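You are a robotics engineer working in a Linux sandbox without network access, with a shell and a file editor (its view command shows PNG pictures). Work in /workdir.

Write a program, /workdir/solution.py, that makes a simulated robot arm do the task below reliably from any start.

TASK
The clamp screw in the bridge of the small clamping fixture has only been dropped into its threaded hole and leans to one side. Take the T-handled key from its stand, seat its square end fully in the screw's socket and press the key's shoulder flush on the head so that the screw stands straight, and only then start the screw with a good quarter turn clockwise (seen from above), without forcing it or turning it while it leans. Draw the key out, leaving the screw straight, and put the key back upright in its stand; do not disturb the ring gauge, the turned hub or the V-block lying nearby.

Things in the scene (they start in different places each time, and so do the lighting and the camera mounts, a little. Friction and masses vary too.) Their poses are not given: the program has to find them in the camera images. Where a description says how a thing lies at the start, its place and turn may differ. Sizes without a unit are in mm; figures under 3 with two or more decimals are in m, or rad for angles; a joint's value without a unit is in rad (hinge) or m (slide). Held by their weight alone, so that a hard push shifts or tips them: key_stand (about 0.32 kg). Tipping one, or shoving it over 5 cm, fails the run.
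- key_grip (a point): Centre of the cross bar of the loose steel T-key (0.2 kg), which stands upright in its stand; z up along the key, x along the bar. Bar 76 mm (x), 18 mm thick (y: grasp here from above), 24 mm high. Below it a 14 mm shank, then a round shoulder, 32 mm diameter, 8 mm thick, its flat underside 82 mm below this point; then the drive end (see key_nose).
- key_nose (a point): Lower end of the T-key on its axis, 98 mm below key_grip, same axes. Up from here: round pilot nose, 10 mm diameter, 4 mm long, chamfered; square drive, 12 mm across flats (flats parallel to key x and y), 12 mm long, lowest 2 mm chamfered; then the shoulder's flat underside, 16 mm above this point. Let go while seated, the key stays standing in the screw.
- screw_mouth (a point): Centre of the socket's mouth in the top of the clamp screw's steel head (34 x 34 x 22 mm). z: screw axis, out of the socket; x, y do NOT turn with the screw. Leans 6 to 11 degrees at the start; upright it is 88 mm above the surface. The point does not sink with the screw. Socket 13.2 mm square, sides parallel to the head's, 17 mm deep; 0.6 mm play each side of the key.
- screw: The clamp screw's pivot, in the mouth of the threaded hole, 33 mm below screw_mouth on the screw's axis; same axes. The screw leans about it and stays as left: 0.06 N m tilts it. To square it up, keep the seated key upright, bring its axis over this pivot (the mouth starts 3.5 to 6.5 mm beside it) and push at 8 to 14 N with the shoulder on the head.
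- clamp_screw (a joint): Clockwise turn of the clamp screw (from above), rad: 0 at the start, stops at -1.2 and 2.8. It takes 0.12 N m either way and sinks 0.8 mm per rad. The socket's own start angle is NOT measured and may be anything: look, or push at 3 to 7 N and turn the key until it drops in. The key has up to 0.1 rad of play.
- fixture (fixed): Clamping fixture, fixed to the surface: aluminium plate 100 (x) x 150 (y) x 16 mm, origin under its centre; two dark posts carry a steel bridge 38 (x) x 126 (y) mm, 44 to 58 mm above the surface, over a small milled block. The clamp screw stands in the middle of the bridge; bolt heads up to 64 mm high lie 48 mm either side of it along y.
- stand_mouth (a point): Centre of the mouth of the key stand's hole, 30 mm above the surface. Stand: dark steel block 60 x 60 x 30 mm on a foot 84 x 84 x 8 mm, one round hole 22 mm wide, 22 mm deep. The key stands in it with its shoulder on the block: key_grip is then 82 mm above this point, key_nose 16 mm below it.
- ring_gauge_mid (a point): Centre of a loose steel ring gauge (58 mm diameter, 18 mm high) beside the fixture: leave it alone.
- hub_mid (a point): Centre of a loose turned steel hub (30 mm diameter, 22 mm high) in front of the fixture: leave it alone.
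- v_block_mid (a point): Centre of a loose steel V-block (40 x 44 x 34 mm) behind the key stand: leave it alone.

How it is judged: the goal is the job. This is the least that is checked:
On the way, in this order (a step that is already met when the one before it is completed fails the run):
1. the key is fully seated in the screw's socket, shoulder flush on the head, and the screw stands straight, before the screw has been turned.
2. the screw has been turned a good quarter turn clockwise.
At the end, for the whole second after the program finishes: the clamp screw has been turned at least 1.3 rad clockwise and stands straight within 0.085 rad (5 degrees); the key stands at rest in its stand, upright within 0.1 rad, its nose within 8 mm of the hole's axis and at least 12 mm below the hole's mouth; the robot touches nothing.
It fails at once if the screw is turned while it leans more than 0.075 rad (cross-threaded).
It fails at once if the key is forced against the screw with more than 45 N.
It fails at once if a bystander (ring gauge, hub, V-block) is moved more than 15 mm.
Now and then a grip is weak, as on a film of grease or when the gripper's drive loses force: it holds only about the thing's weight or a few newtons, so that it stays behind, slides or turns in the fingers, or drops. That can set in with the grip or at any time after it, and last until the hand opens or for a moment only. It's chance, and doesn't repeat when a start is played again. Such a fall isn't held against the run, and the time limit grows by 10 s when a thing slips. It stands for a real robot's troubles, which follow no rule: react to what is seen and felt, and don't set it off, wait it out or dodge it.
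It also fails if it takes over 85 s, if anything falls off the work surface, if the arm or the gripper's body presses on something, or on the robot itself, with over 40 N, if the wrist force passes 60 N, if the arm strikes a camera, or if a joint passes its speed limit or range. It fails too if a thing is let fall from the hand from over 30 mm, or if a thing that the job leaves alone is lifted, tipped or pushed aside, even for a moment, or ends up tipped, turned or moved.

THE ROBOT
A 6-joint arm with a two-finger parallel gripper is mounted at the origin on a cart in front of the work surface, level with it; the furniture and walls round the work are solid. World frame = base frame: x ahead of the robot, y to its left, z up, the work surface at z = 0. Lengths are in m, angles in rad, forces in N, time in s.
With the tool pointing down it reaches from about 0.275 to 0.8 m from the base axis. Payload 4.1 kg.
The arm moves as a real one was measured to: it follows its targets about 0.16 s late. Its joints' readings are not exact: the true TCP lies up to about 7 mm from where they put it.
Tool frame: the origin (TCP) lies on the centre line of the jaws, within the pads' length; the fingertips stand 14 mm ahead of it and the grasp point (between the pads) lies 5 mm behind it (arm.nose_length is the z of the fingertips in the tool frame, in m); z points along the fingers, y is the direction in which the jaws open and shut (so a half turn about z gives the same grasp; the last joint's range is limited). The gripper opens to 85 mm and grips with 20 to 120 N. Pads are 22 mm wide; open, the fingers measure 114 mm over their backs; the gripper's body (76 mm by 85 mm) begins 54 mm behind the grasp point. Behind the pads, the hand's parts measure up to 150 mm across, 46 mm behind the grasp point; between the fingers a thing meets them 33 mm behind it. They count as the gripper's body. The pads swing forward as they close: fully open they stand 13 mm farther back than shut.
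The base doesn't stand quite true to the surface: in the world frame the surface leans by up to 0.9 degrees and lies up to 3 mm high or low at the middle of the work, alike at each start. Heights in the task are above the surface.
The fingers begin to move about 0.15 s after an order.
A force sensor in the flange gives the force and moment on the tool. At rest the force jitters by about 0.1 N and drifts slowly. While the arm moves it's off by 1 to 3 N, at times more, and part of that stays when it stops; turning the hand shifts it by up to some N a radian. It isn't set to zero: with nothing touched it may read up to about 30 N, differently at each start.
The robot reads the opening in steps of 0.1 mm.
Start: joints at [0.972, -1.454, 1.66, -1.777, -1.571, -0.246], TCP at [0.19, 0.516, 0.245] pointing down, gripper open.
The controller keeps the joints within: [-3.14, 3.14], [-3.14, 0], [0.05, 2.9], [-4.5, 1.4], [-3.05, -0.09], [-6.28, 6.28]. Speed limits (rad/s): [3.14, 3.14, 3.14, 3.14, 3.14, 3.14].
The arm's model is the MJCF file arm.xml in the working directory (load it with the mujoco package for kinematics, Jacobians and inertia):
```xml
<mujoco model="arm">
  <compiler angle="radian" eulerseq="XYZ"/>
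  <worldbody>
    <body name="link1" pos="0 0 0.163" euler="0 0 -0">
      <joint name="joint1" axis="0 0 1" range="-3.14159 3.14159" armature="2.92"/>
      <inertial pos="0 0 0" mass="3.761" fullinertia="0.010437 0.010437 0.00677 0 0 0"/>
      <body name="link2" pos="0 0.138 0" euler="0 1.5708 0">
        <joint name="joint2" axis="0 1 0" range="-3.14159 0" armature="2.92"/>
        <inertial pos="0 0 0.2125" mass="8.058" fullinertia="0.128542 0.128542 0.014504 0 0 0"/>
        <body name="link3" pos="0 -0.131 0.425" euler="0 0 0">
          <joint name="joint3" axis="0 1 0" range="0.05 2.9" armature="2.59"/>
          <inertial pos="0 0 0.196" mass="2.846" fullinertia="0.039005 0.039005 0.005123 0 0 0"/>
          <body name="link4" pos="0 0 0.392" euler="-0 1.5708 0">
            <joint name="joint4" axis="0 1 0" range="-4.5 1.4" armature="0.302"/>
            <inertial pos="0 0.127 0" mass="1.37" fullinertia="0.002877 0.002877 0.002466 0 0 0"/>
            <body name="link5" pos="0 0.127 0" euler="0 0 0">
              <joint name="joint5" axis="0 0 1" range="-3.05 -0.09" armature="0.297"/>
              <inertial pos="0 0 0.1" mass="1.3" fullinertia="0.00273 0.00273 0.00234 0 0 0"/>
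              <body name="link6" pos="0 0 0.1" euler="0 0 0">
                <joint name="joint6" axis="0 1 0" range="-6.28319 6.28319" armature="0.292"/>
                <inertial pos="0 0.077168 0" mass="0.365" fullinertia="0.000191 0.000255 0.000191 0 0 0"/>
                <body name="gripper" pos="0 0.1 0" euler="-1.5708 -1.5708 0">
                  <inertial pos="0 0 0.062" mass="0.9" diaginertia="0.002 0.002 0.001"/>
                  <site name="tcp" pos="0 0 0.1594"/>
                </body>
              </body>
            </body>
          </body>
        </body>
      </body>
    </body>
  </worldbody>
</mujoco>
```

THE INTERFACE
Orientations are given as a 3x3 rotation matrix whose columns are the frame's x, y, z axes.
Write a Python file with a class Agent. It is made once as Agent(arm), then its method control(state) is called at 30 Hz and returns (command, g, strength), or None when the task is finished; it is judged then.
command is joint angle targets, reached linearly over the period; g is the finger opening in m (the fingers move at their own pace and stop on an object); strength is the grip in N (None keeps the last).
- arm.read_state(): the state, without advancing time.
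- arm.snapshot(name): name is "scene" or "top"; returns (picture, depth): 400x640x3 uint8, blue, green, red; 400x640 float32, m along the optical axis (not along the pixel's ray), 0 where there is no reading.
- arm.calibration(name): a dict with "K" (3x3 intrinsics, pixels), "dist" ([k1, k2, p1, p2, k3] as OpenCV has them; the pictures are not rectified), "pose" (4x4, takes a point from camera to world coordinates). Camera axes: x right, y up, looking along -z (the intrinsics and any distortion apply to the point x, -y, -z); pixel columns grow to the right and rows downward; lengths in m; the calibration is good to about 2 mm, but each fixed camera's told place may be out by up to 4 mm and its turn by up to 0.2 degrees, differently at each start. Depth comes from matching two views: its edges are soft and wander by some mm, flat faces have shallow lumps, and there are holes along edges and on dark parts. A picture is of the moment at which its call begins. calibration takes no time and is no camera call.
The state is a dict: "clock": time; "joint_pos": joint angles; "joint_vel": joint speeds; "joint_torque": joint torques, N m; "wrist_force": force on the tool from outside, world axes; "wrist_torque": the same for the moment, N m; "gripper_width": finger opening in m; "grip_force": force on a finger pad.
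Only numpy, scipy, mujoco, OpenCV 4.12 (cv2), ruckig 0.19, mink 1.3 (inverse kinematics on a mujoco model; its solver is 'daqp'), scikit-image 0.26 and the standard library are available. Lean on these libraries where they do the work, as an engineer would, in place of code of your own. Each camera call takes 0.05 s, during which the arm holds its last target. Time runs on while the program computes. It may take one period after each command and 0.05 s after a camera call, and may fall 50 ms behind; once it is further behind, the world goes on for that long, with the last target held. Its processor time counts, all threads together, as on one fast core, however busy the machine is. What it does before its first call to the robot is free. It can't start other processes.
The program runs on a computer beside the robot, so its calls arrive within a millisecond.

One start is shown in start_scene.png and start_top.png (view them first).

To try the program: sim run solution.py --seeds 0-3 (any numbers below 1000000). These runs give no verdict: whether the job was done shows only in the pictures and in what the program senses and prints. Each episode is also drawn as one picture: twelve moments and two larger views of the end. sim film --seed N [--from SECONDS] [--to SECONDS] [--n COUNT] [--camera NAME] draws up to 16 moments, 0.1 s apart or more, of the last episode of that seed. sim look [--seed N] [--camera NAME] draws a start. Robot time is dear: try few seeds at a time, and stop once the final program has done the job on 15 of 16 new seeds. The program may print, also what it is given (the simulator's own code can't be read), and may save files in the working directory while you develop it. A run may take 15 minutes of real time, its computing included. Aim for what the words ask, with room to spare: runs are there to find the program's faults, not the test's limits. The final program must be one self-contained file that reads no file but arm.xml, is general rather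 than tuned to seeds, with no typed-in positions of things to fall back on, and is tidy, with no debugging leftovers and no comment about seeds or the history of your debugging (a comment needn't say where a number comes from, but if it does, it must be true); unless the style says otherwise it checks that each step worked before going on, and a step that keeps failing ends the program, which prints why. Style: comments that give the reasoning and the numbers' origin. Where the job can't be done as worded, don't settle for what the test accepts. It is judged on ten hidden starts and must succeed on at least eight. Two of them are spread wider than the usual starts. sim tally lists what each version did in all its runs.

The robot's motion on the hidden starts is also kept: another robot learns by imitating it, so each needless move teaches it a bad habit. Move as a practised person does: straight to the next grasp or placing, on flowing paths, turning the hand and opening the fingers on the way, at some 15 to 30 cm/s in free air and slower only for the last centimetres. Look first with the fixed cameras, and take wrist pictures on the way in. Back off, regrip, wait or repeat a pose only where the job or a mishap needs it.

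View /workdir/start_scene.png

View /workdir/start_top.png

```bash
cd /workdir; ls -la; sim --help; sim run --help; sim look --help; sim film --help; nproc; python -V
```

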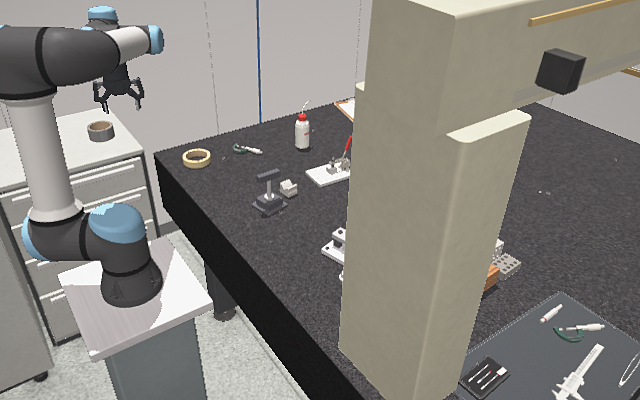

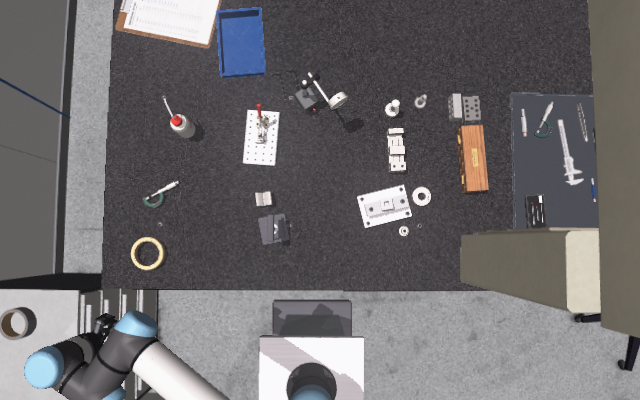

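```text
total 756
drwxr-xr-x  3 agent agent   4096 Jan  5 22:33 .
drwxr-xr-x 23 root  root    4096 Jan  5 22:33 ..
-rw-r--r--  1 agent agent   1908 Jan  1  1970 arm.xml
drwxr-xr-x  2 agent agent   4096 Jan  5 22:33 pics
-rw-r--r--  1 agent agent 360826 Jan  1  1970 start_scene.png
-rw-r--r--  1 agent agent 392825 Jan  1  1970 start_top.png
usage: sim [-h] {run,look,film,tally} ...

positional arguments:
  {run,look,film,tally}

options:
  -h, --help            show this help message and exit
usage: sim run [-h] [--seeds SEEDS] [--film] program

positional arguments:
  program

options:
  -h, --help     show this help message and exit
  --seeds SEEDS
  --film
usage: sim look [-h] [--seed SEED] [--camera CAMERA]

options:
  -h, --help       show this help message and exit
  --seed SEED
  --camera CAMERA
usage: sim film [-h] [--seed SEED] [--from START] [--to STOP] [--n N]
                [--camera CAMERA]

options:
  -h, --help       show this help message and exit
  --seed SEED
  --from START
  --to STOP
  --n N
  --camera CAMERA
4
Python 3.13.15
```

```bash
cd /workdir; mkdir -p data; cat > grab.py <<'E'
import numpy as np, pickle, time, os
class Agent:
    def __init__(s, arm):
        s.arm=arm
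    def control(s, st):
        a=s.arm
        d={'st':st,'nose':a.nose_length}
        for c in ('top','scene'):
            d[c]=dict(cal=a.calibration(c), shots=[a.snapshot(c) for _ in range(4)])
        n='data/g_%d.pkl'%time.time_ns()
        pickle.dump(d,open(n,'wb')); print(n, [x for x in dir(a) if x[0]!='_'])
        return None
E
time sim run grab.py --seeds 0-7; ls data pics
```

```text
seed 0: ran (1.7 s)
  peaks (forces smoothed over 0.04 s; joint_speed as a share of its limit): {'wrist_N': 0.02, 'joint_speed': 0.0}
  printed:
    data/g_1799188590544509605.pkl ['IKError', 'calibration', 'nose_length', 'read_state', 'snapshot']
seed 1: ran (1.7 s)
  peaks (forces smoothed over 0.04 s; joint_speed as a share of its limit): {'wrist_N': 0.02, 'joint_speed': 0.0}
  printed:
    data/g_1799188590517987696.pkl ['IKError', 'calibration', 'nose_length', 'read_state', 'snapshot']
seed 2: ran (1.7 s)
  peaks (forces smoothed over 0.04 s; joint_speed as a share of its limit): {'wrist_N': 0.02, 'joint_speed': 0.0}
  printed:
    data/g_1799188590455621880.pkl ['IKError', 'calibration', 'nose_length', 'read_state', 'snapshot']
seed 3: ran (1.7 s)
  peaks (forces smoothed over 0.04 s; joint_speed as a share of its limit): {'wrist_N': 0.02, 'joint_speed': 0.0}
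  printed:
    data/g_1799188590441083721.pkl ['IKError', 'calibration', 'nose_length', 'read_state', 'snapshot']
seed 4: ran (1.7 s)
  peaks (forces smoothed over 0.04 s; joint_speed as a share of its limit): {'wrist_N': 0.02, 'joint_speed': 0.0}
  printed:
    data/g_1799188600618236184.pkl ['IKError', 'calibration', 'nose_length', 'read_state', 'snapshot']
seed 5: ran (1.7 s)
  peaks (forces smoothed over 0.04 s; joint_speed as a share of its limit): {'wrist_N': 0.02, 'joint_speed': 0.0}
  printed:
    data/g_1799188600514851260.pkl ['IKError', 'calibration', 'nose_length', 'read_state', 'snapshot']
seed 6: ran (1.7 s)
  peaks (forces smoothed over 0.04 s; joint_speed as a share of its limit): {'wrist_N': 0.02, 'joint_speed': 0.0}
  printed:
    data/g_1799188601061499138.pkl ['IKError', 'calibration', 'nose_length', 'read_state', 'snapshot']
seed 7: ran (1.7 s)
  peaks (forces smoothed over 0.04 s; joint_speed as a share of its limit): {'wrist_N': 0.02, 'joint_speed': 0.0}
  printed:
    data/g_1799188601294688044.pkl ['IKError', 'calibration', 'nose_length', 'read_state', 'snapshot']
8 run
data:
g_1799188590441083721.pkl
g_1799188590455621880.pkl
g_1799188590517987696.pkl
g_1799188590544509605.pkl
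g_1799188600514851260.pkl
g_1799188600618236184.pkl
g_1799188601061499138.pkl
g_1799188601294688044.pkl

pics:

real	0m20.503s
user	0m0.021s
sys	0m0.008s
```

```bash
cd /workdir/data; mv g_1799188590544509605.pkl s0.pkl; mv g_1799188590517987696.pkl s1.pkl; mv g_1799188590455621880.pkl s2.pkl; mv g_1799188590441083721.pkl s3.pkl; mv g_1799188600618236184.pkl s4.pkl; mv g_1799188600514851260.pkl s5.pkl; mv g_1799188601061499138.pkl s6.pkl; mv g_1799188601294688044.pkl s7.pkl; cd ..
cat > v.py <<'E'
import pickle,numpy as np,cv2
np.set_printoptions(precision=4,suppress=True)
D=[pickle.load(open(f'data/s{i}.pkl','rb')) for i in range(8)]
for d in D[:2]:
    print(d['st'],d['nose'])
    for c in('top','scene'): print(d[c]['cal'])
for c in('top','scene'):
    ims=[d[c]['shots'][0][0] for d in D]
    cv2.imwrite(f'pics/all_{c}.png',np.vstack([np.hstack(ims[i:i+2]) for i in range(0,8,2)]))
    s=D[0][c]['shots']
    print(np.std(s[0][0].astype(float)-s[1][0]), np.median(np.abs(s[0][1]-s[1][1])))
E
python v.py
```

View /workdir/pics/all_top.png

View /workdir/pics/all_scene.png

```text
{'clock': 0.0, 'joint_pos': array([ 0.9719, -1.4535,  1.66  , -1.7773, -1.5708, -0.2461]), 'joint_vel': array([ 0.0008, -0.0006, -0.0021, -0.0008, -0.0022,  0.0001]), 'joint_torque': array([ -0.1519, -27.9527, -22.6646,  -2.5533,  -0.0134,   0.0147]), 'wrist_force': array([  6.0334,  11.0508, -18.4753]), 'wrist_torque': array([ 0.2736, -0.3539, -0.1212]), 'grip_force': 0.0, 'gripper_width': 0.085384} 0.014
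{'K': array([[482.9288,   0.    , 316.7358],
       [  0.    , 482.9288, 205.2363],
       [  0.    ,   0.    ,   1.    ]]), 'dist': array([-0.0632,  0.    ,  0.    ,  0.    ,  0.    ]), 'pose': array([[ 0.0041,  0.9985, -0.055 ,  0.4766],
       [-1.    ,  0.004 , -0.0017, -0.0085],
       [-0.0015,  0.055 ,  0.9985,  1.4591],
       [ 0.    ,  0.    ,  0.    ,  1.    ]])}
{'K': array([[515.29  ,   0.    , 312.5894],
       [  0.    , 515.29  , 197.0521],
       [  0.    ,   0.    ,   1.    ]]), 'dist': array([0.0277, 0.    , 0.    , 0.    , 0.    ]), 'pose': array([[ 0.8211,  0.3423, -0.4566, -0.1707],
       [-0.5698,  0.4465, -0.6899, -1.0894],
       [-0.0323,  0.8267,  0.5617,  0.9476],
       [ 0.    ,  0.    ,  0.    ,  1.    ]])}
{'clock': 0.0, 'joint_pos': array([ 0.9719, -1.4535,  1.66  , -1.7773, -1.5708, -0.2461]), 'joint_vel': array([-0.0005,  0.0003, -0.0018, -0.    ,  0.0015,  0.0018]), 'joint_torque': array([ -0.1439, -28.0008, -22.6464,  -2.5479,   0.0272,   0.0342]), 'wrist_force': array([  1.495 , -10.9239,  -4.7746]), 'wrist_torque': array([-0.1099,  0.0462, -0.1229]), 'grip_force': 0.0, 'gripper_width': 0.085384} 0.014
{'K': array([[482.9288,   0.    , 316.7358],
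       [  0.    , 482.9288, 205.2363],
       [  0.    ,   0.    ,   1.    ]]), 'dist': array([-0.0632,  0.    ,  0.    ,  0.    ,  0.    ]), 'pose': array([[-0.0194,  0.9993, -0.0313,  0.4789],
       [-0.9998, -0.0192,  0.0044, -0.02  ],
       [ 0.0038,  0.0314,  0.9995,  1.4562],
       [ 0.    ,  0.    ,  0.    ,  1.    ]])}
{'K': array([[515.29  ,   0.    , 312.5894],
       [  0.    , 515.29  , 197.0521],
       [  0.    ,   0.    ,   1.    ]]), 'dist': array([0.0277, 0.    , 0.    , 0.    , 0.    ]), 'pose': array([[ 0.8249,  0.3224, -0.4644, -0.1553],
       [-0.5653,  0.458 , -0.6861, -1.0716],
       [-0.0085,  0.8284,  0.5601,  0.9521],
       [ 0.    ,  0.    ,  0.    ,  1.    ]])}
1.0055244537462218 0.0036492348
0.8087130439365996 0.003119707
```

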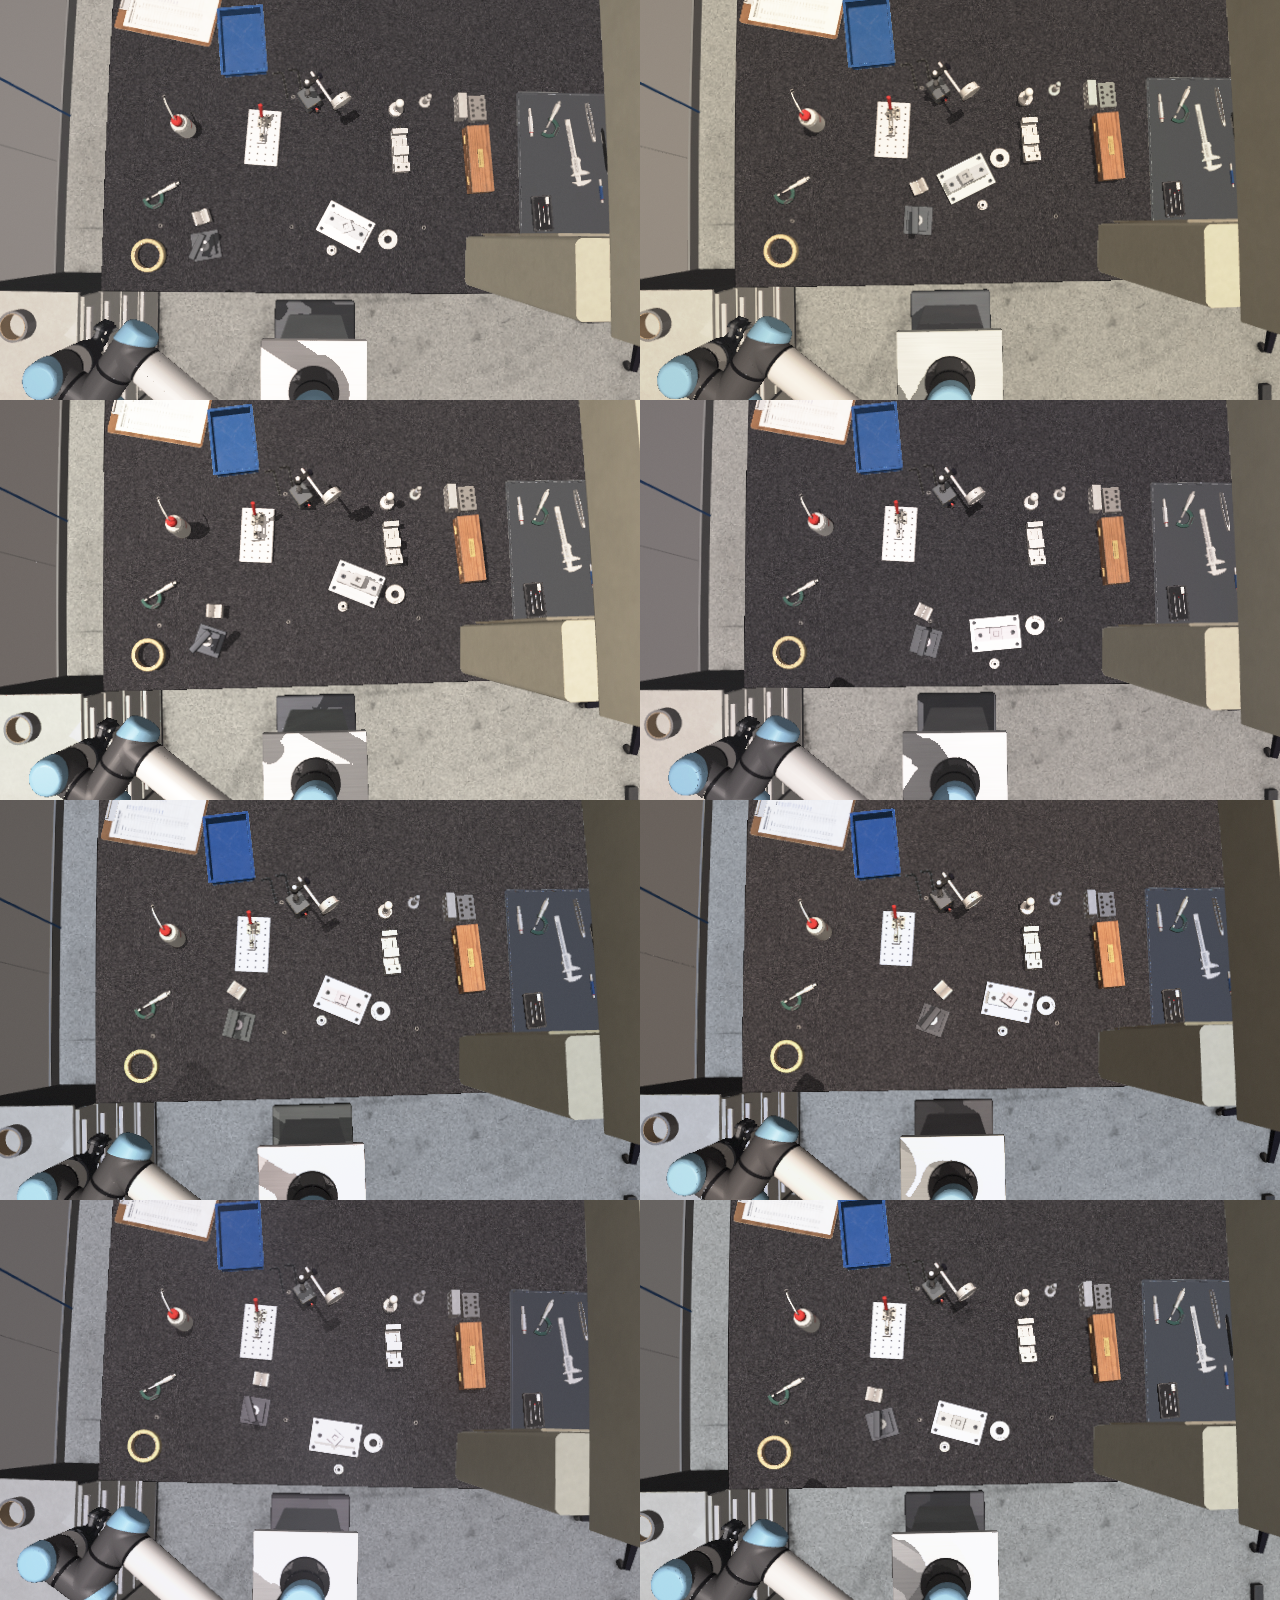

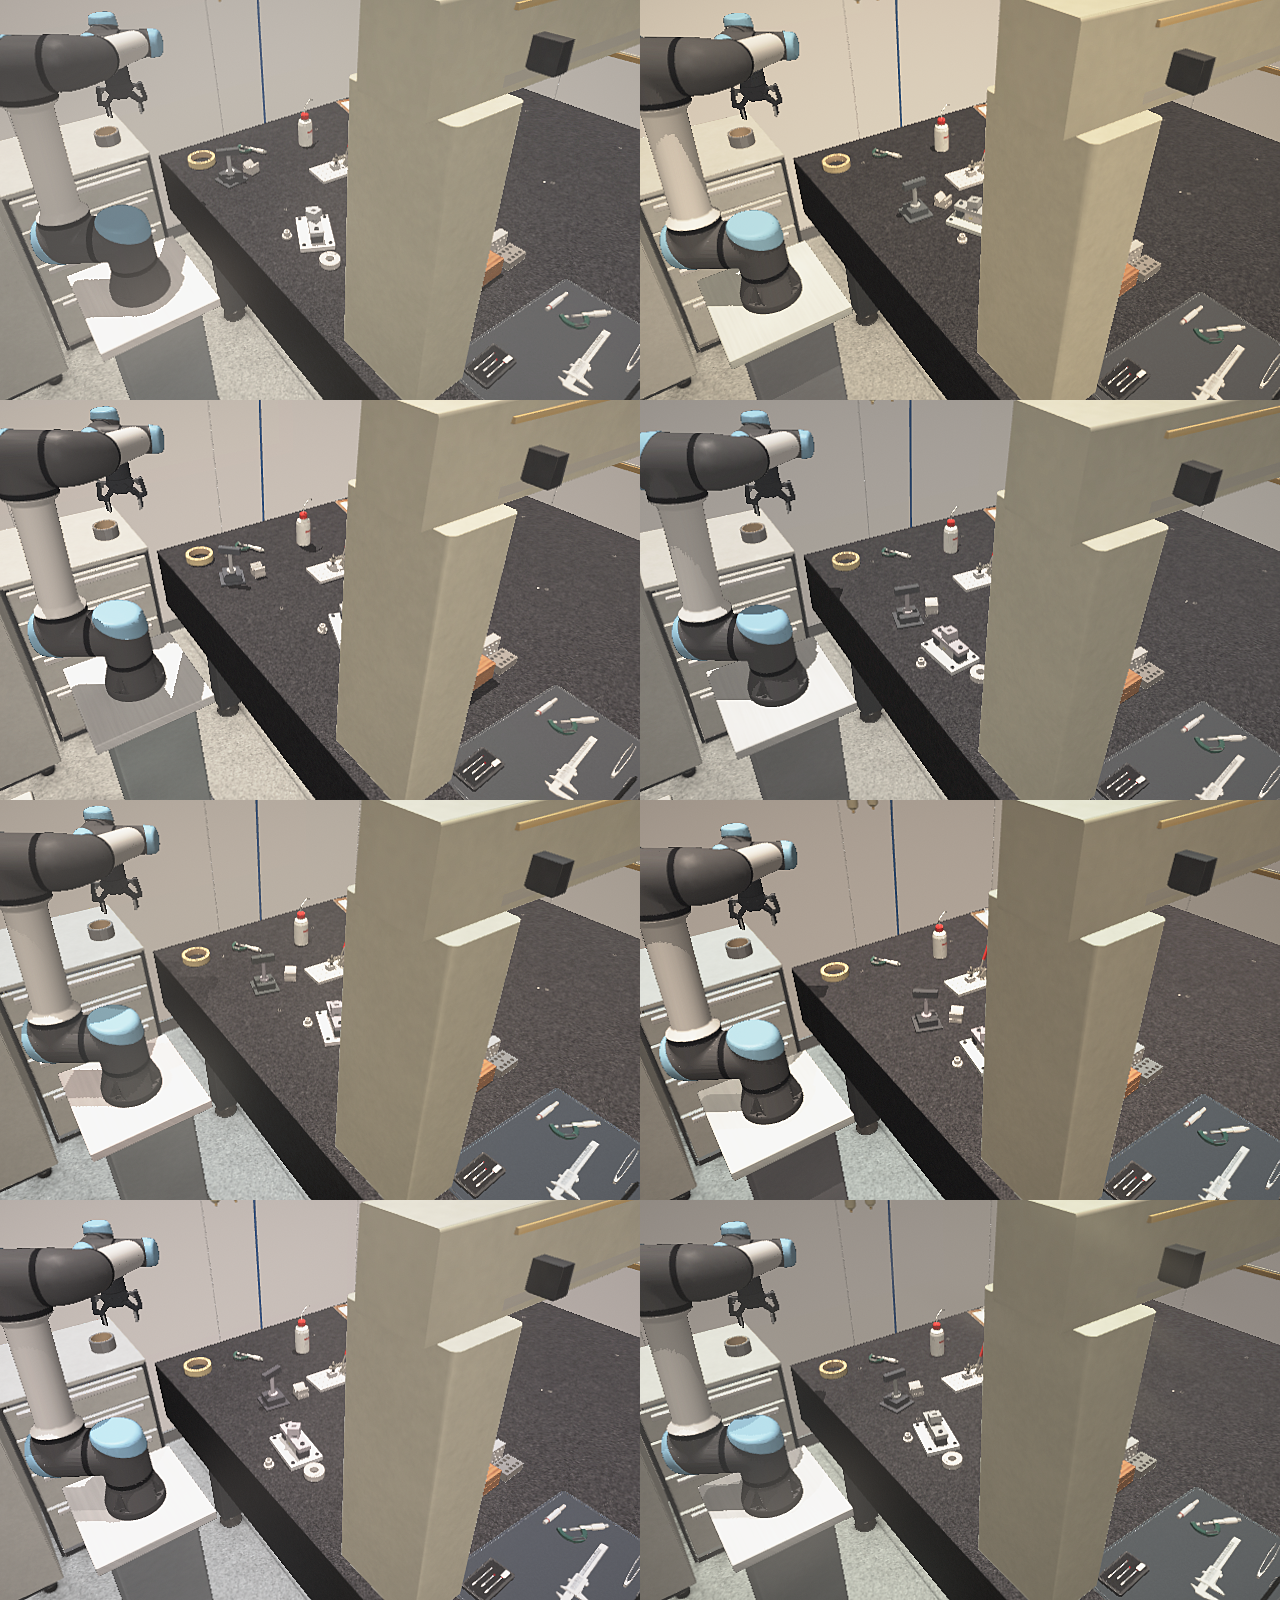

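```bash
cd /workdir; cat > v2.py <<'E'
import pickle,numpy as np,cv2
np.set_printoptions(precision=4,suppress=True)
D=[pickle.load(open(f'data/s{i}.pkl','rb')) for i in range(8)]
def cloud(cal,dep):
    u,v=np.meshgrid(np.arange(640),np.arange(400))
    n=cv2.undistortPoints(np.stack([u,v],-1).reshape(-1,1,2).astype(np.float32),cal['K'],cal['dist']).reshape(400,640,2)
    r=np.dstack([n[...,0],-n[...,1],-np.ones((400,640))])@cal['pose'][:3,:3].T
    return cal['pose'][:3,3]+r*dep[...,None]
fx=[(346,226),(326,178),(357,183),(355,233),(342,200),(368,202),(335,237),(319,222)]
ky=[(205,245),(278,220),(209,240),(286,241),(238,224),(293,220),(255,210),(242,224)]
if __name__=='__main__':
  for nm,cs in(('fx',fx),('ky',ky)):
    T=[]
    for d,(u,v) in zip(D,cs):
        im=np.mean([s[0] for s in d['top']['shots']],0).astype(np.uint8)
        ds=np.array([s[1] for s in d['top']['shots']]); n=(ds>0).sum(0); dep=ds.sum(0)/np.maximum(n,1)
        P=cloud(d['top']['cal'],dep); print(P[v,u])
        z=cv2.applyColorMap(np.clip((P[...,2]+.01)/.14*255,0,255).astype(np.uint8),cv2.COLORMAP_TURBO); z[n==0]=0
        if nm=='ky': im=np.clip(im*1.8,0,255).astype(np.uint8)
        c=lambda a:cv2.resize(a[v-32:v+32,u-32:u+32],None,fx=6,fy=6,interpolation=cv2.INTER_NEAREST)
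        T.append(np.hstack([c(im),c(z)]))
    cv2.imwrite(f'pics/{nm}.png',np.vstack([np.hstack(T[i:i+2]) for i in range(0,8,2)]))
E
python v2.py
```

View /workdir/pics/fx.png

View /workdir/pics/ky.png

```text
[ 0.4937 -0.0905  0.0714]
[ 0.5998 -0.0541  0.0736]
[ 0.5979 -0.1384  0.0784]
[ 0.4516 -0.1279  0.0782]
[ 0.5719 -0.1015  0.0763]
[ 0.5488 -0.171   0.0831]
[ 0.4418 -0.0839  0.0713]
[ 0.4821 -0.0474  0.077 ]
[0.4364 0.3217 0.0418]
[0.482  0.0859 0.0696]
[0.4438 0.3055 0.0457]
[0.431  0.072  0.0808]
[0.5133 0.2019 0.0483]
[0.5006 0.048  0.0807]
[0.5157 0.154  0.0571]
[0.4799 0.1735 0.0618]
```

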